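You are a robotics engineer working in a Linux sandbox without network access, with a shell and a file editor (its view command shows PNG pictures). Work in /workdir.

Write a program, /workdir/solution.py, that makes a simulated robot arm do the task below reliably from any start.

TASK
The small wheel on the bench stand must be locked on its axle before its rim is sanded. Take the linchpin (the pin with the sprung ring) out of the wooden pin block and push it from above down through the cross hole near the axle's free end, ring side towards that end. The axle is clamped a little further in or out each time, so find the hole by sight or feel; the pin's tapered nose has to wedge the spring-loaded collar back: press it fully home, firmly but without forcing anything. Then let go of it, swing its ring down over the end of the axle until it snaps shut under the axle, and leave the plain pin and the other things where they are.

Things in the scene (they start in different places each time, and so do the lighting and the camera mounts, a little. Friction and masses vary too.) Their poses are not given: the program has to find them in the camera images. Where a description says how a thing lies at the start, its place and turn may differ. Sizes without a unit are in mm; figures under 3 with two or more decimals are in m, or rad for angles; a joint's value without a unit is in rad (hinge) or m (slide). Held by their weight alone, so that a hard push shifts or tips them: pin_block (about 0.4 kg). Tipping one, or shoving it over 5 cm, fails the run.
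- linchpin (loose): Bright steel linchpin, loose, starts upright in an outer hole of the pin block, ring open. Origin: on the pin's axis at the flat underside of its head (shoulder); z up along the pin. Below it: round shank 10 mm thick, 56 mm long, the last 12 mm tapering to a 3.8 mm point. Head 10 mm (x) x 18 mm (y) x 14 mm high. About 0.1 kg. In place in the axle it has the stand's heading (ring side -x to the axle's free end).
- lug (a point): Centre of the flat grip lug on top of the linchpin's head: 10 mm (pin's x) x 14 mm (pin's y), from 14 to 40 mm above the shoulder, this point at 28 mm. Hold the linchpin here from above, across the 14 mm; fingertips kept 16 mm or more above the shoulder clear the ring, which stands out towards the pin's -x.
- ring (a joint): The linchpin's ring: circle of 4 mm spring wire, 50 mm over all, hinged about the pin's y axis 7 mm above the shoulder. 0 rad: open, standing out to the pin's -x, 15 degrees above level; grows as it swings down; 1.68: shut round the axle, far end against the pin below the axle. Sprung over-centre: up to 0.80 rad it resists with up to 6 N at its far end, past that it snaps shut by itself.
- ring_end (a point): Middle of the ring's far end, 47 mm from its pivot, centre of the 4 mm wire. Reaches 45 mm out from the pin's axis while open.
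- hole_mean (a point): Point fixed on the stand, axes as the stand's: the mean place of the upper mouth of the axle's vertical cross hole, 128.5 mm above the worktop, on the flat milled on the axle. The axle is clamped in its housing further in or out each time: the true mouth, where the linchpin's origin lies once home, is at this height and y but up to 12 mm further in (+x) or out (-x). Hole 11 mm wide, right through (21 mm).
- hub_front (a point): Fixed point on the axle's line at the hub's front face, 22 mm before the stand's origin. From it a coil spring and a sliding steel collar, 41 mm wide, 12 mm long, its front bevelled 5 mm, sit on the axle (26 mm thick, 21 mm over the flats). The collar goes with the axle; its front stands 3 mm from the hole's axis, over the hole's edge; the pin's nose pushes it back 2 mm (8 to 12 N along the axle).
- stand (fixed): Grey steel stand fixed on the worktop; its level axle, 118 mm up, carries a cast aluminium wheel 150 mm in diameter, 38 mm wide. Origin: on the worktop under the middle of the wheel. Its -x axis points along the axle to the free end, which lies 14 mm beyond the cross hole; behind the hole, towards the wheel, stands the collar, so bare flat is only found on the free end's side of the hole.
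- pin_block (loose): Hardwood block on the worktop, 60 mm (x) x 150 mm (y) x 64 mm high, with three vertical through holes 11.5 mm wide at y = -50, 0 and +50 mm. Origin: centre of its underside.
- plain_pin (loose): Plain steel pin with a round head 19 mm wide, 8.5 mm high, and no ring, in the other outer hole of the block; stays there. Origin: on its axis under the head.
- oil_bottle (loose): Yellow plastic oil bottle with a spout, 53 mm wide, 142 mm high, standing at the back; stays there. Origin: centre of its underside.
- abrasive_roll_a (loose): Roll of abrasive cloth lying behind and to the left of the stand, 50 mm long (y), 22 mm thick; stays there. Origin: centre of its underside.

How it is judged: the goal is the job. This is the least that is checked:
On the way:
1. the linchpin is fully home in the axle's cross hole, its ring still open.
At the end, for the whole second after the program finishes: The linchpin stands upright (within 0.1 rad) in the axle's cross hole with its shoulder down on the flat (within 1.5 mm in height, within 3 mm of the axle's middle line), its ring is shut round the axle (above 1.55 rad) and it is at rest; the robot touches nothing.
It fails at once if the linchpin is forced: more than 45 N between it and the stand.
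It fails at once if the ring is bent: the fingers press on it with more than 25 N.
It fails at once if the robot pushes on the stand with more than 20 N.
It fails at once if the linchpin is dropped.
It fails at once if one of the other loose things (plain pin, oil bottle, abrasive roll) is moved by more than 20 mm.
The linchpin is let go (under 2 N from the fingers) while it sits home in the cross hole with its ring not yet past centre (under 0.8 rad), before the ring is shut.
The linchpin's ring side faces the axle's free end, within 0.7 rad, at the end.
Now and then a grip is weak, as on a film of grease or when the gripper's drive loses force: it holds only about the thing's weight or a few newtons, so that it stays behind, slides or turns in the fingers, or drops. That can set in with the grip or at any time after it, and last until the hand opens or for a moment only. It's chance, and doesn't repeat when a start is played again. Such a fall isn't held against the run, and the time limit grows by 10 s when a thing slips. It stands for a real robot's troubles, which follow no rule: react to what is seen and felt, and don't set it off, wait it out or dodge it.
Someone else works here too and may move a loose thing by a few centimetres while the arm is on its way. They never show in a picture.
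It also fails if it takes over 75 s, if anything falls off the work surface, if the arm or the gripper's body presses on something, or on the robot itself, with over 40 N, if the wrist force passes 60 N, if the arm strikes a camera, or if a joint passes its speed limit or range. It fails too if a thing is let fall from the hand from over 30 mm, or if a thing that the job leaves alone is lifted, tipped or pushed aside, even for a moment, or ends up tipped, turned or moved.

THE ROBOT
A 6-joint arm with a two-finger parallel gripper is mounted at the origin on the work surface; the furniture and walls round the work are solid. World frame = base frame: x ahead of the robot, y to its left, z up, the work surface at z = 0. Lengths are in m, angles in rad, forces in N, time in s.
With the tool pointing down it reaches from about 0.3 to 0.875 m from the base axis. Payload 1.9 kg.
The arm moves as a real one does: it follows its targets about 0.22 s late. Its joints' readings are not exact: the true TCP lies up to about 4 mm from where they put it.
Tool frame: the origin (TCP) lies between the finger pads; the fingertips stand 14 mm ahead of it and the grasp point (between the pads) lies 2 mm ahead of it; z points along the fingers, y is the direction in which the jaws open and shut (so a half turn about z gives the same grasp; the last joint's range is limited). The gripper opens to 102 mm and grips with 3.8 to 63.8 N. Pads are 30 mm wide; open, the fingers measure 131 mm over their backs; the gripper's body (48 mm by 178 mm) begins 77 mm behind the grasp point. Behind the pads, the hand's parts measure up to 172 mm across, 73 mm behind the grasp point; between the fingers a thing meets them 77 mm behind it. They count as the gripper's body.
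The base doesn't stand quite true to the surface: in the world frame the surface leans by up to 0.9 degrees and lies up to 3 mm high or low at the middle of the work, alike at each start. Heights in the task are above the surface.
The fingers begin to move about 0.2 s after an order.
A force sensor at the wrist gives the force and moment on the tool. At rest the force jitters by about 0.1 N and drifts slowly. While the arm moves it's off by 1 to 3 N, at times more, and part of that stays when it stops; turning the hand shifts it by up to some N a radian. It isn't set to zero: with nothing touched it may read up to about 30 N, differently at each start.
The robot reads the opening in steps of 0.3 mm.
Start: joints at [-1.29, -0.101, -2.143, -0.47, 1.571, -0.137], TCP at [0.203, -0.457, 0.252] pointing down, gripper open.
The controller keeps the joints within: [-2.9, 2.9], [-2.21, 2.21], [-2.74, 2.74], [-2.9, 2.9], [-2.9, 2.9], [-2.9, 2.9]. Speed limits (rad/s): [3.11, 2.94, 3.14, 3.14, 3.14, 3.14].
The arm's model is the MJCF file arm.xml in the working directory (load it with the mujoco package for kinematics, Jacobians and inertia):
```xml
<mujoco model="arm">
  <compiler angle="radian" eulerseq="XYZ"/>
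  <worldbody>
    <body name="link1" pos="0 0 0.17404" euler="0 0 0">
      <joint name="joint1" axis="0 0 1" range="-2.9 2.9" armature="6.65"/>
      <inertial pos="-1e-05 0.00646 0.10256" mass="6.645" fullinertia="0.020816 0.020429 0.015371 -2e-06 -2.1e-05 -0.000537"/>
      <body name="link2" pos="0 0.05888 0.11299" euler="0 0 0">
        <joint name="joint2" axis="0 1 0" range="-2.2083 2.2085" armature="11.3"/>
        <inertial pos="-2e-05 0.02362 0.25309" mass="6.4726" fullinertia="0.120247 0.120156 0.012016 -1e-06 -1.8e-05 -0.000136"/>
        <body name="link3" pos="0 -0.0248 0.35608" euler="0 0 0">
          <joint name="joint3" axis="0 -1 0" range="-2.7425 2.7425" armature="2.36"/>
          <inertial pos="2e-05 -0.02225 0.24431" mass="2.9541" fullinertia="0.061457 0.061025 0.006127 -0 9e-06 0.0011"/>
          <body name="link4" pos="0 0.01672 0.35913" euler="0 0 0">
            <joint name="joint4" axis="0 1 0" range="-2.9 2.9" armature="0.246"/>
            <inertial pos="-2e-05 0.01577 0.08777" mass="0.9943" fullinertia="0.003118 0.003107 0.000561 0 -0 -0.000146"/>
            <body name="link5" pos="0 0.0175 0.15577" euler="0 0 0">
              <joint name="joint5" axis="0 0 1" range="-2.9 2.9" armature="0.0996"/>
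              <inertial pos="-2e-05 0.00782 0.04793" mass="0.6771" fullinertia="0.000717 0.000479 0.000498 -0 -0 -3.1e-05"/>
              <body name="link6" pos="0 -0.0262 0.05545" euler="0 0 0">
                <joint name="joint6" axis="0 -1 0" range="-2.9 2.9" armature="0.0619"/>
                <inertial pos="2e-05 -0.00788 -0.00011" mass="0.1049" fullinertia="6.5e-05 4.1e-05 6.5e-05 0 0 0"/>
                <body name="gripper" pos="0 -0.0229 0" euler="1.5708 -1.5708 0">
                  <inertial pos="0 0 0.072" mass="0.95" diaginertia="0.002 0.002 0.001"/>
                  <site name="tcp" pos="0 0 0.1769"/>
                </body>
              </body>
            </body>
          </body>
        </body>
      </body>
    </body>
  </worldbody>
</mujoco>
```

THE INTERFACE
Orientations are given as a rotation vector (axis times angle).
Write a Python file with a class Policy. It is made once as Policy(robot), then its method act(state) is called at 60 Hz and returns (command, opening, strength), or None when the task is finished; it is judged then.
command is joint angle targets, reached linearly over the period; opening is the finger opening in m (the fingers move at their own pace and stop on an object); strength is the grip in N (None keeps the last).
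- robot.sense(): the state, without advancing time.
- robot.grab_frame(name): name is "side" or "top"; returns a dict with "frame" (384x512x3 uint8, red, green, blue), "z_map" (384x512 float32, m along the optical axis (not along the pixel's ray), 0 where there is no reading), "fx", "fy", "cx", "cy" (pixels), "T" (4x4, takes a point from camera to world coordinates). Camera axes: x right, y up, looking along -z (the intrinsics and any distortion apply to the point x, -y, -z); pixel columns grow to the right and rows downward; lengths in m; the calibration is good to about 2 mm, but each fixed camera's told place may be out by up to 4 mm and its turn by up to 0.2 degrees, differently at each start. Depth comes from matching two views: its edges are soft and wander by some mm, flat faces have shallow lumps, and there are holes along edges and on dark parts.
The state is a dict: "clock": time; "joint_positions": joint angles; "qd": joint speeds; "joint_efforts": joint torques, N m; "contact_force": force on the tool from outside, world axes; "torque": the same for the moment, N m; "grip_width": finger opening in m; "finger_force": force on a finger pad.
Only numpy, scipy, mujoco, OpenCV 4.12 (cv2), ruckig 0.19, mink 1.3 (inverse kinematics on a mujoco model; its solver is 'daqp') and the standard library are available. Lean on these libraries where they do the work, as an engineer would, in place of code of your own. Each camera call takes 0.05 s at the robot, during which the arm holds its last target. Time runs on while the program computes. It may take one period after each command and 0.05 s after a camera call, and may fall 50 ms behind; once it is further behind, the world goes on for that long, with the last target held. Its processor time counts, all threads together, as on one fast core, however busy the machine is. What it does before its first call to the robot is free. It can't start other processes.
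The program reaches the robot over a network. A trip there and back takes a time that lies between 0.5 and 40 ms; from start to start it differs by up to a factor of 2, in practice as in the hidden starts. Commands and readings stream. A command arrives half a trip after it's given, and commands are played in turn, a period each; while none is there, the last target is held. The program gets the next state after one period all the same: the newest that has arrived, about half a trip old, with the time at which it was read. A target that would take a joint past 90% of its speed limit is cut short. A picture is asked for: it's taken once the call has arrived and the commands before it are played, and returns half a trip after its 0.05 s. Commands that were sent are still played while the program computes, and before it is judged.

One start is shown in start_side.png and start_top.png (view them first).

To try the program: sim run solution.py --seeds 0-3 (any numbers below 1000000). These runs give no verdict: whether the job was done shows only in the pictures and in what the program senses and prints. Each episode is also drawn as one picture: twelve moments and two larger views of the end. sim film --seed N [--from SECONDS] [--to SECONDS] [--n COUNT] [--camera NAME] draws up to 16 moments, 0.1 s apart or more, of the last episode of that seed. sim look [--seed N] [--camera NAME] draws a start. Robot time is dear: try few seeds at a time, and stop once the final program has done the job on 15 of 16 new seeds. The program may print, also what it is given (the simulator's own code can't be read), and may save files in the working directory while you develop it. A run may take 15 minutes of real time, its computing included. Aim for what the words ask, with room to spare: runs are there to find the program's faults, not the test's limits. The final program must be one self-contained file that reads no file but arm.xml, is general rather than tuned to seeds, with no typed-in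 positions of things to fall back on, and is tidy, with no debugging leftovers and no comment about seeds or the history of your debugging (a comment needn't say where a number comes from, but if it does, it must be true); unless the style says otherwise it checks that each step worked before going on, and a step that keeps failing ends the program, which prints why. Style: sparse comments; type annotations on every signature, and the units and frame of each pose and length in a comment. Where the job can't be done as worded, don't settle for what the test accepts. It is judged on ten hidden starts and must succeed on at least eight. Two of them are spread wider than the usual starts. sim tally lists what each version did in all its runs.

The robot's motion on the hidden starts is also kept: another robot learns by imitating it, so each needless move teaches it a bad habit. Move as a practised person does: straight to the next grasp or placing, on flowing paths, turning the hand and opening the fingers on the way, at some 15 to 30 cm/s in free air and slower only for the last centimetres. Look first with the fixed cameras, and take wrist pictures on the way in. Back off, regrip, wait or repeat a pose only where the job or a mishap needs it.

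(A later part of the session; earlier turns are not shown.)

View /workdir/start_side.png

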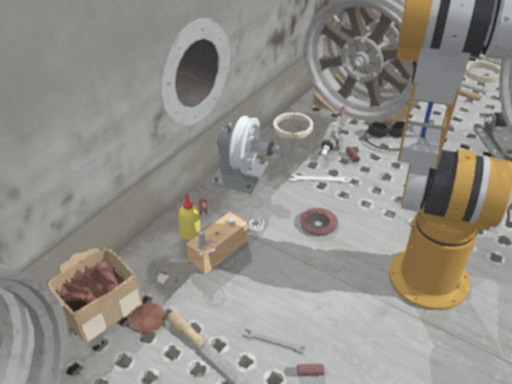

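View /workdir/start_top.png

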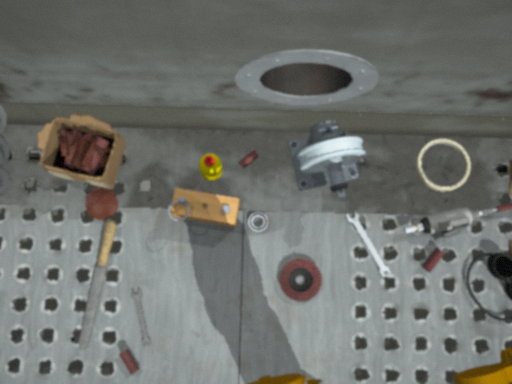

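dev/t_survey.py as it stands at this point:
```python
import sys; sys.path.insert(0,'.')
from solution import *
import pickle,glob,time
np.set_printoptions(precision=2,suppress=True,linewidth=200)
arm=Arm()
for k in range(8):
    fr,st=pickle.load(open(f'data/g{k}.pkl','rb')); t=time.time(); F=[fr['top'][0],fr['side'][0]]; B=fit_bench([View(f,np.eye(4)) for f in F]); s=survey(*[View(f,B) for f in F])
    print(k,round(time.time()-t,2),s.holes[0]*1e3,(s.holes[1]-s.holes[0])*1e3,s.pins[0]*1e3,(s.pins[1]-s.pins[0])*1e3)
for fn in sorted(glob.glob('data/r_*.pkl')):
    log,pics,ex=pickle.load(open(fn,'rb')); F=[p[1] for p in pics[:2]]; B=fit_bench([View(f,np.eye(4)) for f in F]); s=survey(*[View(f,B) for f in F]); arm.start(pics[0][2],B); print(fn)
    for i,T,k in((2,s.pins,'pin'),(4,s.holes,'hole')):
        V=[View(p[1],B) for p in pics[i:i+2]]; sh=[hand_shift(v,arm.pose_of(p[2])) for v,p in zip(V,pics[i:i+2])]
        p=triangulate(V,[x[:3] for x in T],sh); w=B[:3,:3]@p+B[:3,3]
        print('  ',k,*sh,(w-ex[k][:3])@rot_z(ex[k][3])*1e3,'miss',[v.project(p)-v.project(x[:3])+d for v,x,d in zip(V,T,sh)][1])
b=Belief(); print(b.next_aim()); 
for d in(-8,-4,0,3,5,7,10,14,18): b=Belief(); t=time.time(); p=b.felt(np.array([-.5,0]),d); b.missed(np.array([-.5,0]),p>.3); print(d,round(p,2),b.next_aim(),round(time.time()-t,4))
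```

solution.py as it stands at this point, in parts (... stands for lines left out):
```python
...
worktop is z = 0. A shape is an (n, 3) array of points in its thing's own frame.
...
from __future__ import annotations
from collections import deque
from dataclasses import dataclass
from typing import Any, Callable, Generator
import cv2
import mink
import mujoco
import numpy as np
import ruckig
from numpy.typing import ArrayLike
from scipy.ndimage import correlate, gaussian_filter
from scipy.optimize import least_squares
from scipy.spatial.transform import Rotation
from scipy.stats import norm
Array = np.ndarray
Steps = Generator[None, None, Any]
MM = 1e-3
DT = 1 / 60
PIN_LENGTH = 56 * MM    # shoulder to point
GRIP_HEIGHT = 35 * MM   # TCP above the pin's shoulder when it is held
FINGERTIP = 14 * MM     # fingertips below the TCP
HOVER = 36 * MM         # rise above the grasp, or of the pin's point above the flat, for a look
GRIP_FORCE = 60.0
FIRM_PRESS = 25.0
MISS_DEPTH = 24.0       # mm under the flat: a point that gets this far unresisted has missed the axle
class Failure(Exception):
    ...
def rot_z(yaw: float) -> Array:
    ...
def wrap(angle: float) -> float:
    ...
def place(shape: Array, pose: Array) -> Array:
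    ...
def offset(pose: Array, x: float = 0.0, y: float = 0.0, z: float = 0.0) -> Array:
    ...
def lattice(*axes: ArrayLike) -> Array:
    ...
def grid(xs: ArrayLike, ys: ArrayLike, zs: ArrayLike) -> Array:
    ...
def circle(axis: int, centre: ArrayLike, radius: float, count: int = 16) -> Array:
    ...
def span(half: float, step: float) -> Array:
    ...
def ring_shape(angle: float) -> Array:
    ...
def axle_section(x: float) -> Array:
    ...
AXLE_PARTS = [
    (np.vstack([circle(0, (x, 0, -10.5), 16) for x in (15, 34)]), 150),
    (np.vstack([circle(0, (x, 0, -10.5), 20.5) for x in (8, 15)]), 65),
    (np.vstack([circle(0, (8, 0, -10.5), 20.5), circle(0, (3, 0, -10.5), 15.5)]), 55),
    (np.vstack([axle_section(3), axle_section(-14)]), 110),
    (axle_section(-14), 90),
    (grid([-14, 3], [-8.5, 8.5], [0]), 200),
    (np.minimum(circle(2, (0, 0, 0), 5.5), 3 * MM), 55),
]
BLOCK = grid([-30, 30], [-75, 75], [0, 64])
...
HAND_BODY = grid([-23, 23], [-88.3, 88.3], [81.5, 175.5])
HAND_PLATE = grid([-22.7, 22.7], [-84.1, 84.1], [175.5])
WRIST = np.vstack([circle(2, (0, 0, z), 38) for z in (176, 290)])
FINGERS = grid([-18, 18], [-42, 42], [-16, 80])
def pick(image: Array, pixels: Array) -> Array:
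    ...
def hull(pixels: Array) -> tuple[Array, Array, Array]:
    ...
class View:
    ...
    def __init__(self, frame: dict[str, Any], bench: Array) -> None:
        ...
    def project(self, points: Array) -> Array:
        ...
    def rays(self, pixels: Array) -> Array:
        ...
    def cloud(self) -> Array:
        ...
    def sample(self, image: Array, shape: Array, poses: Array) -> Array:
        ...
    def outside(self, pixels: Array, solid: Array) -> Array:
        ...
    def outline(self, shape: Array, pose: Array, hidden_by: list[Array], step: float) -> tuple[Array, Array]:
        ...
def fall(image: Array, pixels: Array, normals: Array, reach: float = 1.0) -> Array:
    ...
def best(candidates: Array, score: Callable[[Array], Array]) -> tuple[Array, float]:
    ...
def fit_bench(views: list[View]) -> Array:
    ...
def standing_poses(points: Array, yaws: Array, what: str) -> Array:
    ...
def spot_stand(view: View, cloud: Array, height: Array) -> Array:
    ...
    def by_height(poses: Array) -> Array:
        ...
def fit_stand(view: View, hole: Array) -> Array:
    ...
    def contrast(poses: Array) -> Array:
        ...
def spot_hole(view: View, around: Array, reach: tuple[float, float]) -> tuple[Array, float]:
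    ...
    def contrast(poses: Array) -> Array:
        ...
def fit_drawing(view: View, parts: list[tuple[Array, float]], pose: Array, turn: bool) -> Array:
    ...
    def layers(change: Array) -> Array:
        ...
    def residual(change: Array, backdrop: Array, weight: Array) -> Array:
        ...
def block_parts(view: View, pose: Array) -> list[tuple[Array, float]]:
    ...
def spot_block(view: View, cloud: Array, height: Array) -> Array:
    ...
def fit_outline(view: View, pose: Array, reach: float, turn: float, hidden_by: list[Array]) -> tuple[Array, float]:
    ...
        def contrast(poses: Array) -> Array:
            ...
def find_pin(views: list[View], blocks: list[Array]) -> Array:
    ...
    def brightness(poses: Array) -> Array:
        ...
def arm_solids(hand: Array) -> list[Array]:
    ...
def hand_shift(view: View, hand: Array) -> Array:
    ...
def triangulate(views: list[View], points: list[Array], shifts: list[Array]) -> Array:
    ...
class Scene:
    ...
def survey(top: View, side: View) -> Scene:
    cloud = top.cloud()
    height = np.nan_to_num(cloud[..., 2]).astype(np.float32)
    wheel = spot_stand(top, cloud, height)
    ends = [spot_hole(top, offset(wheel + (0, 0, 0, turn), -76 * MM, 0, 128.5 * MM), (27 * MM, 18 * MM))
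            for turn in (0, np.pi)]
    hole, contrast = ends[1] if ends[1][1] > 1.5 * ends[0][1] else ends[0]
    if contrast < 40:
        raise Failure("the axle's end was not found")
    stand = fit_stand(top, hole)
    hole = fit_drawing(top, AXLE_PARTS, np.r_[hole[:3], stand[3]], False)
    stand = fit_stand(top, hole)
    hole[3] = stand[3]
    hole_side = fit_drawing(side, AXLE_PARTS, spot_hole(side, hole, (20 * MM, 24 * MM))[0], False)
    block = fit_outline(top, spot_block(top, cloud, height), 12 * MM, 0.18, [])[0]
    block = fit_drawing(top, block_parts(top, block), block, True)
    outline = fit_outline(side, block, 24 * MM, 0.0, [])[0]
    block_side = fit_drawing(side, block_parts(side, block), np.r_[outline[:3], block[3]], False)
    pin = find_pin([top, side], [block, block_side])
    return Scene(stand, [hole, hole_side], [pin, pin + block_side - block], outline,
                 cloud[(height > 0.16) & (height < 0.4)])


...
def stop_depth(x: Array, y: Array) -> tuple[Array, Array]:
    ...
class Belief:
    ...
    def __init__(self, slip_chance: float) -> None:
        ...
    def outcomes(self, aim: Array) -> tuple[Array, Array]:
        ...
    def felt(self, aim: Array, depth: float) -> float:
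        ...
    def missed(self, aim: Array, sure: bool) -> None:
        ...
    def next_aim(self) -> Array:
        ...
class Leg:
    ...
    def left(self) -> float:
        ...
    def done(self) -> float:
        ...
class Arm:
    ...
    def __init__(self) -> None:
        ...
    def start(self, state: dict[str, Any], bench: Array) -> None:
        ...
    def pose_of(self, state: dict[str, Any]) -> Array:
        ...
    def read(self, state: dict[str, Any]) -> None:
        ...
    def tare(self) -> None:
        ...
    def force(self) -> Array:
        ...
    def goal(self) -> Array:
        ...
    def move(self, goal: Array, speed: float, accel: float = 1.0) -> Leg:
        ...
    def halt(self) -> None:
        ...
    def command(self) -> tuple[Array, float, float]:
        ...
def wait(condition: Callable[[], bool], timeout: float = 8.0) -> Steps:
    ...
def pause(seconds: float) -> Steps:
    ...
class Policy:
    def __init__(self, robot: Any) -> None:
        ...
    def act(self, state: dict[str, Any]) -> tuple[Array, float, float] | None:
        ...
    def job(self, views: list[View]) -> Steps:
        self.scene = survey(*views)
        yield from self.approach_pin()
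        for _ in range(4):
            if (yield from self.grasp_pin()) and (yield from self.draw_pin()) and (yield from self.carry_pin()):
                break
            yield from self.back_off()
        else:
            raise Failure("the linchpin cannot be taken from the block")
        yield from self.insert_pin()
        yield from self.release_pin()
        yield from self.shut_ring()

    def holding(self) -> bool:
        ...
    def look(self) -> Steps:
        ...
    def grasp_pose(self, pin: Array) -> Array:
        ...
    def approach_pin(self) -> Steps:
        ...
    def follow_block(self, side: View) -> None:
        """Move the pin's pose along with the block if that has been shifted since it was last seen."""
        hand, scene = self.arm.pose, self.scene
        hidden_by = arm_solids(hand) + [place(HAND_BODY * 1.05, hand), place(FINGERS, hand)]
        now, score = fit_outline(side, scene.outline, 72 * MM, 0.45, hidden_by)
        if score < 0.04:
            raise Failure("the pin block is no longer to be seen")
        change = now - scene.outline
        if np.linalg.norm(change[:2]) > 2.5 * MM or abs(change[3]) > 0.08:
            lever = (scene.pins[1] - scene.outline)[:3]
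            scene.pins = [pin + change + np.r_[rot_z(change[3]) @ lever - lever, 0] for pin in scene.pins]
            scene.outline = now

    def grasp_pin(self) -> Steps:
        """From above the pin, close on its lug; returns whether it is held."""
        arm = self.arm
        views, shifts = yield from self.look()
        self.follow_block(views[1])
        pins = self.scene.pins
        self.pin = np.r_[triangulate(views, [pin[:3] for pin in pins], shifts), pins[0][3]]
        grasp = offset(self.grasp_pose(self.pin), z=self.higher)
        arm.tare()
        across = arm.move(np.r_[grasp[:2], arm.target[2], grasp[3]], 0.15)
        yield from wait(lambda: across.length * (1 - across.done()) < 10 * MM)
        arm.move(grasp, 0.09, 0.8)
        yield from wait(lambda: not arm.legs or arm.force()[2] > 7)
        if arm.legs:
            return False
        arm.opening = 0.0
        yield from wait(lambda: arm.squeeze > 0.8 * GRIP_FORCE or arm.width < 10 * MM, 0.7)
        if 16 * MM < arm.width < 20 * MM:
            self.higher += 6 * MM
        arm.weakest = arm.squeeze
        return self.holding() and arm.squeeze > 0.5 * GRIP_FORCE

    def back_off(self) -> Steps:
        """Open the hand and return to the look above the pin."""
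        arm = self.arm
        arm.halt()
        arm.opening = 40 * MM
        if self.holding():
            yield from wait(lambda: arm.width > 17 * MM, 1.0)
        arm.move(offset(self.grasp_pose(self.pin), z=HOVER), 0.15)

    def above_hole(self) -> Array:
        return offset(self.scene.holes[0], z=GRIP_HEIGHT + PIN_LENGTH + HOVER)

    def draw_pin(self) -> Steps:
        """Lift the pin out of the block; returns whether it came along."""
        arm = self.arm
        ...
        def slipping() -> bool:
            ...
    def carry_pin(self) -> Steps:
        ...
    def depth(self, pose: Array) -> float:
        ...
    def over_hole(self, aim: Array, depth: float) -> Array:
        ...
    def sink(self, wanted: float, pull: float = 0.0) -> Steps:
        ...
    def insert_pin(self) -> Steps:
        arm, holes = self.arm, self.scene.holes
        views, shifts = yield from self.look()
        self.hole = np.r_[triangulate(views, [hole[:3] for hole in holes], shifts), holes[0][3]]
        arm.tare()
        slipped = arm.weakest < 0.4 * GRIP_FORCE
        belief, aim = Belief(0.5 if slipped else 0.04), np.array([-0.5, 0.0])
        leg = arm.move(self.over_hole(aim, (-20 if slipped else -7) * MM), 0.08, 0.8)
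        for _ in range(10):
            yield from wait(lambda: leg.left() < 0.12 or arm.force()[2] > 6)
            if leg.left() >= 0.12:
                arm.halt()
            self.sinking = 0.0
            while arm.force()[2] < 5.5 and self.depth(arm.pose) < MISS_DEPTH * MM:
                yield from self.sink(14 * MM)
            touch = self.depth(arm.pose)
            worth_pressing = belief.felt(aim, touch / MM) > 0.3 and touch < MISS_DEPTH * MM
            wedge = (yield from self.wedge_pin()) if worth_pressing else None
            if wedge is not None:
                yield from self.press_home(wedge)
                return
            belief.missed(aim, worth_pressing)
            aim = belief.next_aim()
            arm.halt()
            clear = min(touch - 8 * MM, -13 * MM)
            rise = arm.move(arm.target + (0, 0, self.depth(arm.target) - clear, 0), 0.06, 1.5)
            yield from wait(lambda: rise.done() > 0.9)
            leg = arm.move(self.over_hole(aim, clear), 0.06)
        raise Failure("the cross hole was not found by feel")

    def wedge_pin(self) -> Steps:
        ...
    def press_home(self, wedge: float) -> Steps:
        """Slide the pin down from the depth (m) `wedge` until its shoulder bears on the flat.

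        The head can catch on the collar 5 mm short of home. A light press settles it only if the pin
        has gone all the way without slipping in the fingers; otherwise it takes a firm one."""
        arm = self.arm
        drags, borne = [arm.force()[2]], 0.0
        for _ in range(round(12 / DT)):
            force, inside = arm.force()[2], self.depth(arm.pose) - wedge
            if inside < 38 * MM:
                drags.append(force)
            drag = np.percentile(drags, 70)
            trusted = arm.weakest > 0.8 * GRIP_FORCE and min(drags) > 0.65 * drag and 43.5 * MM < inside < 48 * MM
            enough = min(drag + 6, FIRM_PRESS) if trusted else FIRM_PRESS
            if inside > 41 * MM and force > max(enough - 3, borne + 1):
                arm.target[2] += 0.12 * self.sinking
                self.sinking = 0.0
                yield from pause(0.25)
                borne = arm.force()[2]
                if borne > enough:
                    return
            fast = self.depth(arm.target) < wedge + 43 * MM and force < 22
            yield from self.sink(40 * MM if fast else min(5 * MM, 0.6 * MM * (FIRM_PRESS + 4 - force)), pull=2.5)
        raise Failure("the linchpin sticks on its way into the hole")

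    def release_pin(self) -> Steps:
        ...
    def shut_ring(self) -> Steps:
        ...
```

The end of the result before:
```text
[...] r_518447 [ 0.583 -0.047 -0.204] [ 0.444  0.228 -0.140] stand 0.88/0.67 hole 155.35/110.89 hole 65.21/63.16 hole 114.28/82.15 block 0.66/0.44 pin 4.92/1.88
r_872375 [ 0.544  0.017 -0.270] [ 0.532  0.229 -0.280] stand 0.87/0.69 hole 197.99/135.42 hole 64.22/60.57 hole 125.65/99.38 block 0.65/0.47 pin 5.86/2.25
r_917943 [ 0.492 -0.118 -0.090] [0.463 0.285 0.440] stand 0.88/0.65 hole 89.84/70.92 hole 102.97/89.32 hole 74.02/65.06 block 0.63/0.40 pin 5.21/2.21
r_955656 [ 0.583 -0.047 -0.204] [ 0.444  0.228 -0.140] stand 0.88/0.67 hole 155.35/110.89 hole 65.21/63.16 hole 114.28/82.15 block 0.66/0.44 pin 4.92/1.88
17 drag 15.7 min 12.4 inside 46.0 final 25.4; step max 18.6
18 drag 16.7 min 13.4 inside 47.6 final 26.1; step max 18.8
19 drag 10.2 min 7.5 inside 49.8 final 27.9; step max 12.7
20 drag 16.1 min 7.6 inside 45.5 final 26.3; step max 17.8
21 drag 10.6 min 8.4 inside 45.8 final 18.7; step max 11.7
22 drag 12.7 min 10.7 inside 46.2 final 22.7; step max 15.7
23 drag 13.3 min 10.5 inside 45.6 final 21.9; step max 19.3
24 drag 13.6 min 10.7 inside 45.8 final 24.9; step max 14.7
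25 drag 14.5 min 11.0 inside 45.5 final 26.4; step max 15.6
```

```bash
cd /workdir; python - <<'E'
s=open('solution.py').read()
def sub(a,b):
    global s
    assert s.count(a)==1,(s.count(a),a); s=s.replace(a,b)
def between(a,b,new):
    global s
    i=s.index(a); j=s.index(b,i) if b else len(s); s=s[:i]+new+s[j:]
between('    wheel = spot_stand','    if contrast < 40','''    mean_hole = offset(spot_stand(top, cloud, height), -76 * MM, 0, 128.5 * MM)
    hole, contrast = spot_hole(top, mean_hole, (27 * MM, 16 * MM))
''')
sub('0.12 * self.sinking','0.16 * self.sinking')
sub('min(drag + 6, FIRM_PRESS)','min(drag + 5.5, FIRM_PRESS)')
sub('''        yield from self.approach_pin()
        for _''','''        yield from self.approach_pin()
        yield from self.locate_pin()
        for _''')
sub('''                break
            yield from self.back_off()
''','''                break
            yield from self.let_go()
''')
between('    def grasp_pin','        arm.tare()\n        across','''    def locate_pin(self) -> Steps:
        views, shifts = yield from self.look()
        self.follow_block(views[1])
        pins = self.scene.pins
        self.pin = np.r_[triangulate(views, [pin[:3] for pin in pins], shifts), pins[0][3]]

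    def grasp_pin(self) -> Steps:
        """From above the pin, close on its lug; returns whether it is held."""
        arm = self.arm
        grasp = offset(self.grasp_pose(self.pin), z=self.higher)
''')
between('    def back_off','    def above_hole','''    def let_go(self) -> Steps:
        """Open the hand for a new grasp: on the spot if it still has the pin, else after another look."""
        arm, grasp = self.arm, self.grasp_pose(self.pin)
        arm.halt()
        if self.holding() and arm.target[2] > grasp[2] + 22 * MM:
            arm.move(offset(grasp, z=22 * MM), 0.1)
            yield from wait(lambda: not arm.legs)
        had_pin = self.holding()
        arm.opening = 40 * MM
        yield from wait(lambda: arm.width > 25 * MM, 1.0)
        if not had_pin:
            arm.move(offset(grasp, z=HOVER), 0.15)
            yield from self.locate_pin()

''')
open('solution.py','w').write(s)
E
cat > dev/moved.py <<'E'
import sys; sys.path.insert(0,'.')
from solution import *
import pickle,glob
np.set_printoptions(precision=1,suppress=True,linewidth=220,floatmode='fixed')
arm=Arm()
for fn in sorted(glob.glob('data/r_*.pkl')):
    log,pics,ex=pickle.load(open(fn,'rb')); F=[p[1] for p in pics[:2]]; B=fit_bench([View(f,np.eye(4)) for f in F]); s=survey(*[View(f,B) for f in F]); arm.start(pics[0][2],B)
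    o=[]
    for i in(3,-1):
        v=View(pics[i][1],B); hand=arm.pose_of(pics[i][2]); hid=arm_solids(hand) + [place(HAND_BODY * 1.05, hand), place(FINGERS, hand)]
        n,sc=fit_outline(v,s.outline,.072,.45,hid); o+=[(n-s.outline)[[0,1,3]]*1e3,round(sc,3)]
    a,b=[cv2.GaussianBlur(pics[i][1]['frame'].astype('f4'),(0,0),1) for i in(0,-2)]
    cen=lambda im:np.argwhere(((im[...,0]>130)&(im[...,1]>.85*im[...,0])&(im[...,2]<.3*im[...,0]))[100:260,100:330]).mean(0)
    print(fn[5:-4],*o,'bottle px',cen(b)-cen(a))
E
python dev/moved.py 2>/dev/null
```

```text
r_018445 [-2.0  2.0 -7.5] 0.102 [-1.0  0.5 -7.5] 0.1 bottle px [ 0.1 -0.0]
r_022152 [ -0.5  -1.0 -15.0] 0.092 [ -0.5  -1.0 -15.0] 0.097 bottle px [ 0.1 -0.1]
r_1.0053 [0.0 0.0 0.0] 0.098 [-0.5  0.0 15.0] 0.101 bottle px [ 0.1 -0.0]
r_1.1260 [ 0.0 -0.5  7.5] 0.083 [-1.0 -0.5  7.5] 0.083 bottle px [0.1 0.0]
r_1.1417 [-1.0  1.0 -7.5] 0.077 [-0.5 -0.5  7.5] 0.08 bottle px [-0.2  0.4]
r_1.1516 [-1.0  1.0 22.5] 0.094 [0.0 0.0 0.0] 0.094 bottle px [0.2 0.1]
r_1.1760 [ 0.5  0.0 15.0] 0.066 [-0.5 -1.0  7.5] 0.066 bottle px [-0.1 -0.1]
r_1.1888 [-0.5  0.5  7.5] 0.1 [0.0 0.0 0.0] 0.097 bottle px [0.1 0.0]
r_1.2091 [-0.5  0.0  7.5] 0.065 [-1.0 -1.0  0.0] 0.072 bottle px [ 0.1 -0.1]
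r_1.2224 [-0.5  0.0  0.0] 0.088 [-0.5 -0.5  7.5] 0.09 bottle px [0.3 0.0]
r_1.2617 [-0.5  0.0  7.5] 0.088 [-0.5 -0.5 15.0] 0.085 bottle px [ 0.0 -0.0]
r_1.3240 [-1.0  0.5  7.5] 0.084 [ 0.0 -1.5  0.0] 0.084 bottle px [0.1 0.0]
r_1.3347 [-0.5 -0.5  7.5] 0.081 [-1.0 -1.0 15.0] 0.092 bottle px [0.2 0.1]
r_101522 [-0.5 -0.5 15.0] 0.063 [ -0.5  -1.0 -30.0] 0.069 bottle px [ 0.0 -0.1]
r_132270 [-1.0  0.0  0.0] 0.077 [ -1.0  -0.5 -15.0] 0.088 bottle px [ 0.2 -0.0]
r_134760 [0.0 0.0 7.5] 0.067 [  0.0  -2.0 -15.0] 0.067 bottle px [ 0.0 -0.0]
r_196218 [ 0.0 -1.0  0.0] 0.077 [ -1.0   1.0 -15.0] 0.087 bottle px [0.1 0.1]
r_305092 [-0.5  0.0  0.0] 0.086 [ -0.5  -1.5 -15.0] 0.089 bottle px [0.0 0.2]
r_333347 [0.0 0.0 7.5] 0.059 [ -2.0   0.0 -52.5] 0.063 bottle px [ 0.1 -0.0]
r_465923 [ 0.0  0.0 -7.5] 0.073 [-1.5 -1.5  7.5] 0.071 bottle px [ 0.1 -0.1]
r_498567 [-0.5  0.0 -7.5] 0.092 [-1.0  1.0 30.0] 0.098 bottle px [-0.3 -0.2]
r_501212 [  0.5   0.0 -45.0] 0.08 [ -2.0   0.0 -15.0] 0.073 bottle px [0.1 0.0]
r_518447 [-1.0  1.0 -7.5] 0.101 [-0.5 -0.5  7.5] 0.102 bottle px [0.2 0.0]
r_872375 [ 0.0 -1.0 22.5] 0.06 [ -2.0  -0.5 -45.0] 0.064 bottle px [0.1 0.0]
r_917943 [-1.0  0.0 -7.5] 0.09 [-0.5  0.0  7.5] 0.086 bottle px [-0.1  0.1]
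r_955656 [-1.5  1.5 -7.5] 0.092 [-0.5  0.0  0.0] 0.1 bottle px [0.2 0.1]
```

```bash
cd /workdir; sed -i 's/np.linalg.norm(change\[:2\]) > 2.5 \* MM or abs(change\[3\]) > 0.08/np.linalg.norm(change[:2]) > 4.5 * MM or abs(change[3]) > 0.1/' solution.py; sed -n '1,50p;255,800p' solution.py
```

```text
"""Move the linchpin from its block into the axle's cross hole and snap its ring shut.

Lengths are in m, angles in rad and forces in N, except for literals scaled by MM.
Points and poses (x, y, z, yaw) are in the bench frame: the world frame levelled so that the
worktop is z = 0. A shape is an (n, 3) array of points in its thing's own frame.
"""
from __future__ import annotations

from collections import deque
from dataclasses import dataclass
from typing import Any, Callable, Generator

import cv2
import mink
import mujoco
import numpy as np
import ruckig
from numpy.typing import ArrayLike
from scipy.ndimage import correlate, gaussian_filter
from scipy.optimize import least_squares
from scipy.spatial.transform import Rotation
from scipy.stats import norm

Array = np.ndarray
Steps = Generator[None, None, Any]

MM = 1e-3
DT = 1 / 60
PIN_LENGTH = 56 * MM    # shoulder to point
GRIP_HEIGHT = 35 * MM   # TCP above the pin's shoulder when it is held
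FINGERTIP = 14 * MM     # fingertips below the TCP
HOVER = 36 * MM         # rise above the grasp, or of the pin's point above the flat, for a look
GRIP_FORCE = 60.0
FIRM_PRESS = 25.0
MISS_DEPTH = 24.0       # mm under the flat: a point that gets this far unresisted has missed the axle


class Failure(Exception):
    """A step cannot be completed."""


# ---------------------------------------------------------------- geometry

def rot_z(yaw: float) -> Array:
    c, s = np.cos(yaw), np.sin(yaw)
    return np.array([[c, -s, 0], [s, c, 0], [0, 0, 1]])


def wrap(angle: float) -> float:
    return (angle + np.pi) % (2 * np.pi) - np.pi

    yaw, distance = lattice(hole[3] + span(0.24, 0.006), np.arange(55, 98, 0.7) * MM).T
    return best(np.c_[hole[0] + distance * np.cos(yaw), hole[1] + distance * np.sin(yaw), 0 * yaw, yaw], contrast)[0]


def spot_hole(view: View, around: Array, reach: tuple[float, float]) -> tuple[Array, float]:
    """Pose of the hole's mouth within `reach` (m, its x and y) of a guess, and the contrast there
    between the bright flat and the dark collar."""
    flat = grid([-11, -8], [-5, 0, 5], [0])
    spring = grid([21, 25], [-5, 0, 5], [5])
    dark = np.vstack([grid([9, 12], [-12, -6, 0, 6, 12], [8]), grid([-1, 1], [0], [0]), grid([5], [-14, 14], [0])])

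    def contrast(poses: Array) -> Array:
        return sum(weight * view.sample(view.grey, part, poses).mean(-1)
                   for part, weight in ((flat, 1), (spring, 0.5), (dark, -1.5)))

    spots = place(lattice(span(reach[0], MM), span(reach[1], MM), [0]), around)
    return best(np.c_[spots, np.full(len(spots), around[3])], contrast)


def fit_drawing(view: View, parts: list[tuple[Array, float]], pose: Array, turn: bool) -> Array:
    """Refine a pose's x, y (and yaw if `turn`) by drawing the parts and comparing with the picture."""
    corners = view.project(place(np.vstack([shape for shape, _ in parts]), pose))
    u0, v0 = np.maximum(corners.min(0).astype(int) - 5, 0)
    u1, v1 = np.minimum(corners.max(0).astype(int) + 7, view.depth.shape[::-1])
    image = view.rgb[v0:v1, u0:u1]
    pixels = lattice(np.arange(v0, v1), np.arange(u0, u1))[:, ::-1]
    tones = np.array([[tone] for _, tone in parts])
    units = np.array([[MM, 0, 0, 0], [0, MM, 0, 0], [0, 0, 0, 0.02]])[:2 + turn]

    def layers(change: Array) -> Array:
        free, shares = np.ones(len(pixels)), []
        for shape, _ in parts[::-1]:
            cover = np.clip(0.5 - view.outside(pixels, place(shape, pose + change @ units)), 0, 1)
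            shares.append(cover * free)
            free = free * (1 - cover)
        stack = np.stack(shares[::-1] + [free], -1).reshape(*image.shape[:2], -1)
        return cv2.GaussianBlur(stack, (0, 0), 0.9, borderType=cv2.BORDER_REPLICATE)

    def residual(change: Array, backdrop: Array, weight: Array) -> Array:
        shares = layers(change)
        wanted = (image - shares[..., -1:] * backdrop).reshape(-1, 3) * weight
        design = shares[..., :-1].reshape(len(wanted), -1) * weight
        colours = np.linalg.solve(design.T @ design + 0.05 * np.eye(len(tones)), design.T @ wanted + 0.05 * tones)
        return (wanted - design @ colours)[weight[:, 0] > 0].ravel()

    for _ in range(2):
        start = np.zeros(len(units))
        free = layers(start)[..., -1:]
        around = np.dstack([image, np.ones_like(free)]) * (free > 0.95)
        spread = cv2.GaussianBlur(around, (0, 0), 1.2) + 0.01 * cv2.GaussianBlur(around, (0, 0), 5)
        backdrop = spread[..., :3] / (spread[..., 3:] + 1e-9)
        weight = np.clip(1.5 - 1.6 * free, 0, 1).reshape(-1, 1)
        fit = least_squares(residual, start, args=(backdrop, weight), loss="soft_l1", f_scale=8, max_nfev=4)
        pose = pose + fit.x @ units
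    return pose


def block_parts(view: View, pose: Array) -> list[tuple[Array, float]]:
    """The block's faces, its empty hole and the pins' heads, as for AXLE_PARTS."""
    near = np.sign(((view.eye - pose[:3]) @ rot_z(pose[3]))[1])
    heads = [(np.vstack([circle(2, (0, y, z), 9, 10) for z in (64, 72)]), 170) for y in (-50, 50)]
    return [(BLOCK, 110), (grid([-30, 30], [75 * near], [0, 64]), 110), (grid([-30, 30], [-75, 75], [64]), 180),
            (circle(2, (0, 0, 64), 5.75, 10), 50)] + heads


def spot_block(view: View, cloud: Array, height: Array) -> Array:
    """Rough pose of the pin block: a wood-coloured rectangle at its height."""
    red, green, blue = cv2.split(view.rgb)
    wood = np.clip((view.warmth - 0.04) / 0.14, 0, 1) * (green > 0.6 * red) * (blue > 0.18 * red)
    top = cv2.GaussianBlur(wood * (abs(height - 0.064) < 0.018), (0, 0), 3)
    inside = grid([-22, 0, 22], [-66, -25, 25, 66], [64])
    beside = np.vstack([grid([-48, 48], [-50, 0, 50], [64]), grid([-15, 15], [-92, 92], [64])])
    pose, score = best(standing_poses(cloud[(top > 0.6) & (height > 0)], span(np.pi / 2, 0.15), "pin block"),
                       lambda poses: view.sample(top, inside, poses).mean(-1)
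                       - view.sample(wood, beside, poses).mean(-1))
    if score < 0.25:
        raise Failure("the pin block was not found")
    return pose


def fit_outline(view: View, pose: Array, reach: float, turn: float, hidden_by: list[Array]) -> tuple[Array, float]:
    """The block's pose within `reach` (m) and `turn` of a guess, by its outline, and that outline's contrast."""
    for step in (6 * MM, 2 * MM, 0.5 * MM):
        points, normals = view.outline(BLOCK, pose, hidden_by if step < 6 * MM else [], 4)
        if len(points) < 10:
            return pose, 0.0

        def contrast(poses: Array) -> Array:
            pixels = view.project(place(points, poses))
            return np.clip(fall(view.warmth, pixels, normals, max(1.0, step / (3 * MM))), -0.02, 0.15).mean(-1)

        steps = lattice(span(reach, step), span(reach, step), [0], span(turn, step * 15))
        pose, score = best(pose + steps, contrast)
        reach, turn = step, step * 15
    return pose, score


def find_pin(views: list[View], blocks: list[Array]) -> Array:
    """The linchpin's pose in the first view: the outer hole and heading at which a thin bright ring shows."""
    ridges = [np.sqrt(cv2.morphologyEx(view.rgb[..., 2], cv2.MORPH_TOPHAT, np.ones((5, 5)))) for view in views]
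    yaws = span(np.pi, 0.02)
    holes = place(grid([0], [-50, 50], [64]), blocks[0])

    def brightness(poses: Array) -> Array:
        return sum(weight * view.sample(ridge, ring_shape(0), poses + block - blocks[0]).mean(-1)
                   for weight, view, ridge, block in zip((0.65, 0.35), views, ridges, blocks))

    pose, score = best(np.c_[np.repeat(holes, len(yaws), 0), np.tile(yaws, 2)], brightness)
    if score < 2.5:
        raise Failure("the linchpin was not found in the block")
    return pose


def arm_solids(hand: Array) -> list[Array]:
    """Bench points (m) bounding the wrist and the link behind it, for a hand pose."""
    link = grid([-230, 0], [-40, 40], [190, 262])
    return [place(WRIST, hand), place(link, np.r_[hand[:3], np.arctan2(hand[1], hand[0])])]


def hand_shift(view: View, hand: Array) -> Array:
    """Pixels from where the joints put the hand to where the picture shows it."""
    hidden_by = arm_solids(hand)
    margin = place(HAND_PLATE * (1.1, 0.97, 1), hand)
    body, out = view.outline(HAND_BODY, hand, hidden_by + [margin], 1.5)
    plate, away = view.outline(HAND_PLATE, hand, hidden_by, 1.5)
    bordered = view.outside(view.project(place(plate, hand)) + 2 * away, place(HAND_BODY, hand)) < 0
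    pixels = view.project(place(np.vstack([body, plate[bordered]]), hand))
    normals = np.vstack([out, -away[bordered]])
    orange = 0.5 * view.rgb[..., 0] - view.rgb[..., 2]
    shift = np.zeros(2)
    for reach, step in ((8, 1), (1, 0.125)):
        shift, score = best(shift + lattice(span(reach, step), span(reach, step)),
                            lambda shifts: fall(orange, pixels + shifts[:, None], normals).mean(-1))
    if score < 12:
        raise Failure("the hand was not found in a picture")
    return shift


def triangulate(views: list[View], points: list[Array], shifts: list[Array]) -> Array:
    """Where the arm's readings (m) place a point that each view saw on the ray through its own estimate."""
    rows, ends = [], []
    for view, point, shift in zip(views, points, shifts):
        ray = view.rays(view.project(point) - shift)
        across = np.eye(3) - np.outer(ray, ray) / (ray @ ray)
        rows.append(across)
        ends.append(across @ view.eye)
    weights = np.repeat([2.0, 1.0], 3)  # the top view is the finer one
    return np.linalg.lstsq(np.vstack(rows) * weights[:, None], np.hstack(ends) * weights, rcond=None)[0]


@dataclass
class Scene:
    """What the fixed cameras show. Lists are (top, side): each camera's own idea of a pose."""
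    stand: Array
    holes: list[Array]
    pins: list[Array]
    outline: Array  # the block's pose by its outline in the side view
    tall: Array     # bench points (m) high enough to meet the hand's body


def survey(top: View, side: View) -> Scene:
    cloud = top.cloud()
    height = np.nan_to_num(cloud[..., 2]).astype(np.float32)
    mean_hole = offset(spot_stand(top, cloud, height), -76 * MM, 0, 128.5 * MM)
    hole, contrast = spot_hole(top, mean_hole, (27 * MM, 16 * MM))
    if contrast < 40:
        raise Failure("the axle's end was not found")
    stand = fit_stand(top, hole)
    hole = fit_drawing(top, AXLE_PARTS, np.r_[hole[:3], stand[3]], False)
    stand = fit_stand(top, hole)
    hole[3] = stand[3]
    hole_side = fit_drawing(side, AXLE_PARTS, spot_hole(side, hole, (20 * MM, 24 * MM))[0], False)
    block = fit_outline(top, spot_block(top, cloud, height), 12 * MM, 0.18, [])[0]
    block = fit_drawing(top, block_parts(top, block), block, True)
    outline = fit_outline(side, block, 24 * MM, 0.0, [])[0]
    block_side = fit_drawing(side, block_parts(side, block), np.r_[outline[:3], block[3]], False)
    pin = find_pin([top, side], [block, block_side])
    return Scene(stand, [hole, hole_side], [pin, pin + block_side - block], outline,
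                 cloud[(height > 0.16) & (height < 0.4)])


# ---------------------------------------------------------------- feeling for the hole

def stop_depth(x: Array, y: Array) -> tuple[Array, Array]:
    """Depth (mm) under the flat at which the point meets resistance at x, y (mm, hole's frame), and
    whether that is the collar's wedging in the hole."""
    beside = np.maximum(abs(y) - 1.5, 0)
    radius = np.where(x > 1.5, np.minimum(14 + x, 20.5), 13.0)
    radius = np.where(x > 16.5, 16.0, radius)
    depth = 10.5 - np.sqrt(np.maximum(radius ** 2 - beside ** 2, 0))
    depth = np.where(x > 1.5, depth, np.maximum(depth, 0))
    depth = np.where((x < -15.5) | (beside > radius), MISS_DEPTH, depth)
    enters = (np.hypot(np.minimum(x, 0), y) < 3.6) & (x < 2.5)
    return np.where(enters, 10.0, depth), enters


class Belief:
    """Odds of the pin's point being off its expected place by x, y, z (mm, hole's frame)."""

    def __init__(self, slip_chance: float) -> None:
        self.error = lattice(span(20, 1), span(8, 1), np.arange(-18, 11, 1.5))
        self.odds = np.ones(len(self.error))
        for error, usual, slipped, chance in zip(self.error.T, (1.7, 1.5, 2), (8, 3.5, 9),
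                                                 (slip_chance, 0.15, slip_chance)):
            self.odds *= (1 - chance) * norm.pdf(error, 0, usual) + chance * norm.pdf(error, 0, slipped)

    def outcomes(self, aim: Array) -> tuple[Array, Array]:
        depth, enters = stop_depth(aim[0] + self.error[:, 0], aim[1] + self.error[:, 1])
        return np.where(depth < MISS_DEPTH, depth + self.error[:, 2], MISS_DEPTH), enters

    def felt(self, aim: Array, depth: float) -> float:
        """Note a stop at `depth` (mm) under `aim` (mm); returns the chance that it is in the hole."""
        expected, enters = self.outcomes(aim)
        self.odds *= np.exp(-0.5 * ((expected - depth) / 1.8) ** 2) + 0.003
        return self.odds[enters].sum() / self.odds.sum()

    def missed(self, aim: Array, sure: bool) -> None:
        self.odds[self.outcomes(aim)[1]] *= 0.02 if sure else 0.7

    def next_aim(self) -> Array:
        """The x, y (mm, hole's frame) most likely to enter."""
        odds = self.odds.reshape(41, 17, -1).sum(2)
        spots = lattice(span(20, 1), span(8, 1))
        enters = stop_depth(*lattice(span(5, 1), span(5, 1)).T)[1].reshape(11, 11)
        return -spots[np.argmax(correlate(odds, gaussian_filter(enters * 1.0, 0.8), mode="constant"))]


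# ---------------------------------------------------------------- motion

@dataclass
class Leg:
    """A straight, jerk-limited change of pose. Legs that run together add up to a curve."""
    change: Array
    length: float
    profile: ruckig.Trajectory
    time: float = 0.0

    def left(self) -> float:
        return self.profile.duration - self.time

    def done(self) -> float:
        return self.profile.at_time(min(self.time, self.profile.duration))[0][0] / self.length


class Arm:
    """Pose commands for the downward-pointing TCP, and its readings."""

    def __init__(self) -> None:
        self.model = mujoco.MjModel.from_xml_path("arm.xml")
        self.data = mujoco.MjData(self.model)
        self.config = mink.Configuration(self.model)
        self.task = mink.FrameTask("tcp", "site", position_cost=1.0, orientation_cost=0.3)
        self.limits = [mink.ConfigurationLimit(self.model)]
        self.legs: list[Leg] = []
        self.forces: deque[Array] = deque(maxlen=12)
        self.zero = np.zeros(3)
        self.opening = 0.1
        self.weakest = 0.0  # least finger force since the last grasp

    def start(self, state: dict[str, Any], bench: Array) -> None:
        """`bench` is the 4 x 4 transform (m) from the bench frame to the world frame."""
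        self.bench = bench
        self.read(state)
        self.config.update(state["joint_positions"])
        self.target = self.pose.copy()
        self.tilt = -Rotation.from_matrix(bench[:3, :3]).as_rotvec()  # off the bench's vertical, fades

    def pose_of(self, state: dict[str, Any]) -> Array:
        self.data.qpos[:] = state["joint_positions"]
        mujoco.mj_kinematics(self.model, self.data)
        site, level = self.data.site("tcp"), self.bench[:3, :3].T
        axes = level @ site.xmat.reshape(3, 3)
        return np.r_[level @ (site.xpos - self.bench[:3, 3]), np.arctan2(axes[1, 0], axes[0, 0])]

    def read(self, state: dict[str, Any]) -> None:
        self.pose = self.pose_of(state)
        self.speed = np.linalg.norm(state["qd"][:4] * np.array([0.5, 0.5, 0.4, 0.25]))  # roughly, m/s
        self.width = state["grip_width"]
        self.squeeze = state["finger_force"]
        self.weakest = min(self.weakest, self.squeeze)
        self.forces.append(state["contact_force"] @ self.bench[:3, :3])

    def tare(self) -> None:
        self.zero = np.mean(self.forces, 0)

    def force(self) -> Array:
        """Force on the tool since the last tare, bench axes."""
        return np.mean(list(self.forces)[-3:], 0) - self.zero

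    def goal(self) -> Array:
        return self.target + sum(leg.change * (1 - leg.done()) for leg in self.legs)

    def move(self, goal: Array, speed: float, accel: float = 1.0) -> Leg:
        """Start a leg from the end of the running ones to a pose; speed in m/s, accel in m/s^2."""
        change = goal - self.goal()
        change[3] = wrap(change[3])
        length = max(np.linalg.norm(change[:3]), 0.2 * abs(change[3]), 1e-5)
        request = ruckig.InputParameter(1)
        request.target_position = [length]
        request.max_velocity, request.max_acceleration, request.max_jerk = [speed], [accel], [8 * accel]
        profile = ruckig.Trajectory(1)
        ruckig.Ruckig(1).calculate(request, profile)
        self.legs.append(Leg(change, length, profile))
        return self.legs[-1]

    def halt(self) -> None:
        self.legs = []

    def command(self) -> tuple[Array, float, float]:
        for leg in self.legs:
            before = leg.done()
            leg.time += DT
            self.target = self.target + leg.change * (leg.done() - before)
        self.legs = [leg for leg in self.legs if leg.left() > 0]
        self.tilt *= 0.95
        axes = Rotation.from_rotvec(self.tilt).as_matrix() @ rot_z(self.target[3]) @ np.diag([1.0, -1.0, -1.0])
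        tcp = mink.SE3.from_rotation_and_translation(mink.SO3.from_matrix(axes), self.target[:3])
        self.task.set_target(mink.SE3.from_matrix(self.bench) @ tcp)
        for _ in range(2):
            velocity = mink.solve_ik(self.config, [self.task], DT, "daqp", 1e-9, limits=self.limits)
            self.config.integrate_inplace(velocity, DT)
        return self.config.q.copy(), self.opening, GRIP_FORCE


def wait(condition: Callable[[], bool], timeout: float = 8.0) -> Steps:
    """Run until the condition holds or `timeout` s have passed; returns whether it held."""
    for _ in range(round(timeout / DT)):
        if condition():
            return True
        yield
    return False


def pause(seconds: float) -> Steps:
    yield from wait(lambda: False, seconds)


# ---------------------------------------------------------------- the job

class Policy:
    def __init__(self, robot: Any) -> None:
        self.robot = robot
        self.arm = Arm()
        self.higher = 0.0   # m, added to the grasp's height after the fingers closed on the pin's head
        self.sinking = 0.0  # m/s, speed of the descent at the axle
        frames = [robot.grab_frame(name) for name in ("top", "side")]
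        self.bench = fit_bench([View(frame, np.eye(4)) for frame in frames])
        self.arm.start(robot.sense(), self.bench)
        self.steps = self.job([View(frame, self.bench) for frame in frames])

    def act(self, state: dict[str, Any]) -> tuple[Array, float, float] | None:
        self.arm.read(state)
        try:
            next(self.steps)
        except StopIteration:
            return None
        except Failure as failure:
            print(f"Stopped: {failure}.")
            return None
        return self.arm.command()

    def job(self, views: list[View]) -> Steps:
        self.scene = survey(*views)
        yield from self.approach_pin()
        yield from self.locate_pin()
        for _ in range(4):
            if (yield from self.grasp_pin()) and (yield from self.draw_pin()) and (yield from self.carry_pin()):
                break
            yield from self.let_go()
        else:
            raise Failure("the linchpin cannot be taken from the block")
        yield from self.insert_pin()
        yield from self.release_pin()
        yield from self.shut_ring()

    def holding(self) -> bool:
        return 12 * MM < self.arm.width < 16 * MM

    def look(self) -> Steps:
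        """Pictures from both cameras as the arm arrives, and the hand's pixel shift in each."""
        arm = self.arm
        yield from wait(lambda: not arm.legs and arm.speed < 0.03 and np.all(abs(arm.pose - arm.target) < 0.01))
        views, shifts, before = [], [], arm.pose
        for name in ("top", "side"):
            frame = self.robot.grab_frame(name)
            after = arm.pose_of(self.robot.sense())
            views.append(View(frame, self.bench))
            shifts.append(hand_shift(views[-1], (before + after) / 2))
            before = after
        return views, shifts

    def grasp_pose(self, pin: Array) -> Array:
        """TCP pose on the lug, turned a little off the pin's heading if the hand would meet the wall."""
        for turn in sorted(span(0.4, 0.05), key=abs):
            local = abs((self.scene.tall - pin[:3]) @ rot_z(pin[3] + turn))
            if np.sum((local[:, 0] < 34 * MM) & (local[:, 1] < 99 * MM)) < 5:
                return pin + (0, 0, GRIP_HEIGHT, turn)
        return pin + (0, 0, GRIP_HEIGHT, 0)

    def approach_pin(self) -> Steps:
        arm = self.arm
        hover = offset(self.grasp_pose(self.scene.pins[0]), z=HOVER)
        arm.opening = 40 * MM
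        across = arm.move(np.r_[hover[:2], 0.245, hover[3]], 0.3, 0.8)
        yield from wait(lambda: across.left() < 0.6)
        arm.move(hover, 0.22, 0.8)

    def follow_block(self, side: View) -> None:
        """Move the pin's pose along with the block if that has been shifted since it was last seen."""
        hand, scene = self.arm.pose, self.scene
        hidden_by = arm_solids(hand) + [place(HAND_BODY * 1.05, hand), place(FINGERS, hand)]
        now, score = fit_outline(side, scene.outline, 72 * MM, 0.45, hidden_by)
        if score < 0.04:
            raise Failure("the pin block is no longer to be seen")
        change = now - scene.outline
        if np.linalg.norm(change[:2]) > 4.5 * MM or abs(change[3]) > 0.1:
            lever = (scene.pins[1] - scene.outline)[:3]
            scene.pins = [pin + change + np.r_[rot_z(change[3]) @ lever - lever, 0] for pin in scene.pins]
            scene.outline = now

    def locate_pin(self) -> Steps:
        views, shifts = yield from self.look()
        self.follow_block(views[1])
        pins = self.scene.pins
        self.pin = np.r_[triangulate(views, [pin[:3] for pin in pins], shifts), pins[0][3]]

    def grasp_pin(self) -> Steps:
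        """From above the pin, close on its lug; returns whether it is held."""
        arm = self.arm
        grasp = offset(self.grasp_pose(self.pin), z=self.higher)
        arm.tare()
        across = arm.move(np.r_[grasp[:2], arm.target[2], grasp[3]], 0.15)
        yield from wait(lambda: across.length * (1 - across.done()) < 10 * MM)
        arm.move(grasp, 0.09, 0.8)
        yield from wait(lambda: not arm.legs or arm.force()[2] > 7)
        if arm.legs:
            return False
        arm.opening = 0.0
        yield from wait(lambda: arm.squeeze > 0.8 * GRIP_FORCE or arm.width < 10 * MM, 0.7)
        if 16 * MM < arm.width < 20 * MM:
            self.higher += 6 * MM
        arm.weakest = arm.squeeze
        return self.holding() and arm.squeeze > 0.5 * GRIP_FORCE

    def let_go(self) -> Steps:
        """Open the hand for a new grasp: on the spot if it still has the pin, else after another look."""
        arm, grasp = self.arm, self.grasp_pose(self.pin)
        arm.halt()
        if self.holding() and arm.target[2] > grasp[2] + 22 * MM:
            arm.move(offset(grasp, z=22 * MM), 0.1)
            yield from wait(lambda: not arm.legs)
        had_pin = self.holding()
        arm.opening = 40 * MM
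        yield from wait(lambda: arm.width > 25 * MM, 1.0)
        if not had_pin:
            arm.move(offset(grasp, z=HOVER), 0.15)
            yield from self.locate_pin()

    def above_hole(self) -> Array:
        return offset(self.scene.holes[0], z=GRIP_HEIGHT + PIN_LENGTH + HOVER)

    def draw_pin(self) -> Steps:
        """Lift the pin out of the block; returns whether it came along."""
        arm = self.arm
        start = arm.target[2]
        lift = arm.move(np.r_[arm.target[:2], self.above_hole()[2], arm.target[3]], 0.22, 0.7)

        def slipping() -> bool:
            weak = arm.squeeze < 0.4 * GRIP_FORCE and arm.target[2] - start < PIN_LENGTH - 15 * MM
            return weak or not self.holding()

        yield from wait(lambda: slipping() or lift.length * (1 - lift.done()) < 55 * MM)
        return not slipping()

    def carry_pin(self) -> Steps:
        """Take the pin to the axle; returns False if it fell back over its hole in the block."""
        arm, stand, hover = self.arm, self.scene.stand, self.above_hole()
        start, end = ((pose - stand)[:3] @ rot_z(stand[3]) for pose in (arm.target, hover))
        beside = 110 * MM  # clear of the wheel, along the stand's y
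        if end[0] + (start[0] - end[0]) * beside / max(abs(start[1]), beside) > -50 * MM:
            round_wheel = arm.move(offset(hover, y=np.sign(start[1]) * beside), 0.25, 0.8)
            yield from wait(lambda: round_wheel.left() < 0.42 or not self.holding())
        arm.move(hover, 0.28, 0.8)
        yield from wait(lambda: not arm.legs or not self.holding())
        if not self.holding() and np.linalg.norm((arm.pose - self.pin)[:2]) > 20 * MM:
            raise Failure("the linchpin has fallen onto the bench")
        return self.holding()

    def depth(self, pose: Array) -> float:
        """How far (m) a TCP pose puts the pin's point under the axle's flat."""
        return self.hole[2] + GRIP_HEIGHT + PIN_LENGTH - pose[2]

    def over_hole(self, aim: Array, depth: float) -> Array:
        """TCP pose that puts the pin's point at `aim` (mm, hole's frame) and `depth` (m)."""
        return offset(self.hole, *aim * MM, GRIP_HEIGHT + PIN_LENGTH - depth)

    def sink(self, wanted: float, pull: float = 0.0) -> Steps:
        """One period of descent, ramping to a speed (m/s). The hand yields to sideways force, except
        for a `pull` (N) that it keeps on the pin towards the axle's free end."""
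        arm = self.arm
        self.sinking += np.clip(wanted - self.sinking, -0.6 * DT, 0.3 * DT)
        side = arm.force()[:2] - pull * rot_z(self.hole[3])[:2, 0]
        arm.target[:3] += DT * np.r_[0.7 * MM * (side - np.clip(side, -0.5, 0.5)), -self.sinking]
        if not self.holding():
            raise Failure("the linchpin has slipped from the hand at the axle")
        yield

    def insert_pin(self) -> Steps:
        arm, holes = self.arm, self.scene.holes
        views, shifts = yield from self.look()
        self.hole = np.r_[triangulate(views, [hole[:3] for hole in holes], shifts), holes[0][3]]
        arm.tare()
        slipped = arm.weakest < 0.4 * GRIP_FORCE
        belief, aim = Belief(0.5 if slipped else 0.04), np.array([-0.5, 0.0])
        leg = arm.move(self.over_hole(aim, (-20 if slipped else -7) * MM), 0.08, 0.8)
        for _ in range(10):
            yield from wait(lambda: leg.left() < 0.12 or arm.force()[2] > 6)
            if leg.left() >= 0.12:
                arm.halt()
            self.sinking = 0.0
            while arm.force()[2] < 5.5 and self.depth(arm.pose) < MISS_DEPTH * MM:
                yield from self.sink(14 * MM)
            touch = self.depth(arm.pose)
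            worth_pressing = belief.felt(aim, touch / MM) > 0.3 and touch < MISS_DEPTH * MM
            wedge = (yield from self.wedge_pin()) if worth_pressing else None
            if wedge is not None:
                yield from self.press_home(wedge)
                return
            belief.missed(aim, worth_pressing)
            aim = belief.next_aim()
            arm.halt()
            clear = min(touch - 8 * MM, -13 * MM)
            rise = arm.move(arm.target + (0, 0, self.depth(arm.target) - clear, 0), 0.06, 1.5)
            yield from wait(lambda: rise.done() > 0.9)
            leg = arm.move(self.over_hole(aim, clear), 0.06)
        raise Failure("the cross hole was not found by feel")

    def wedge_pin(self) -> Steps:
        """Press the nose past the collar; returns the depth (m) where that began, or None if it is no hole."""
        arm = self.arm
        wedge, stalled = self.depth(arm.pose), 0.0
        while self.depth(arm.pose) < wedge + 5 * MM:
            force = arm.force()
            if force[2] < 3:
                wedge = self.depth(arm.pose)
```

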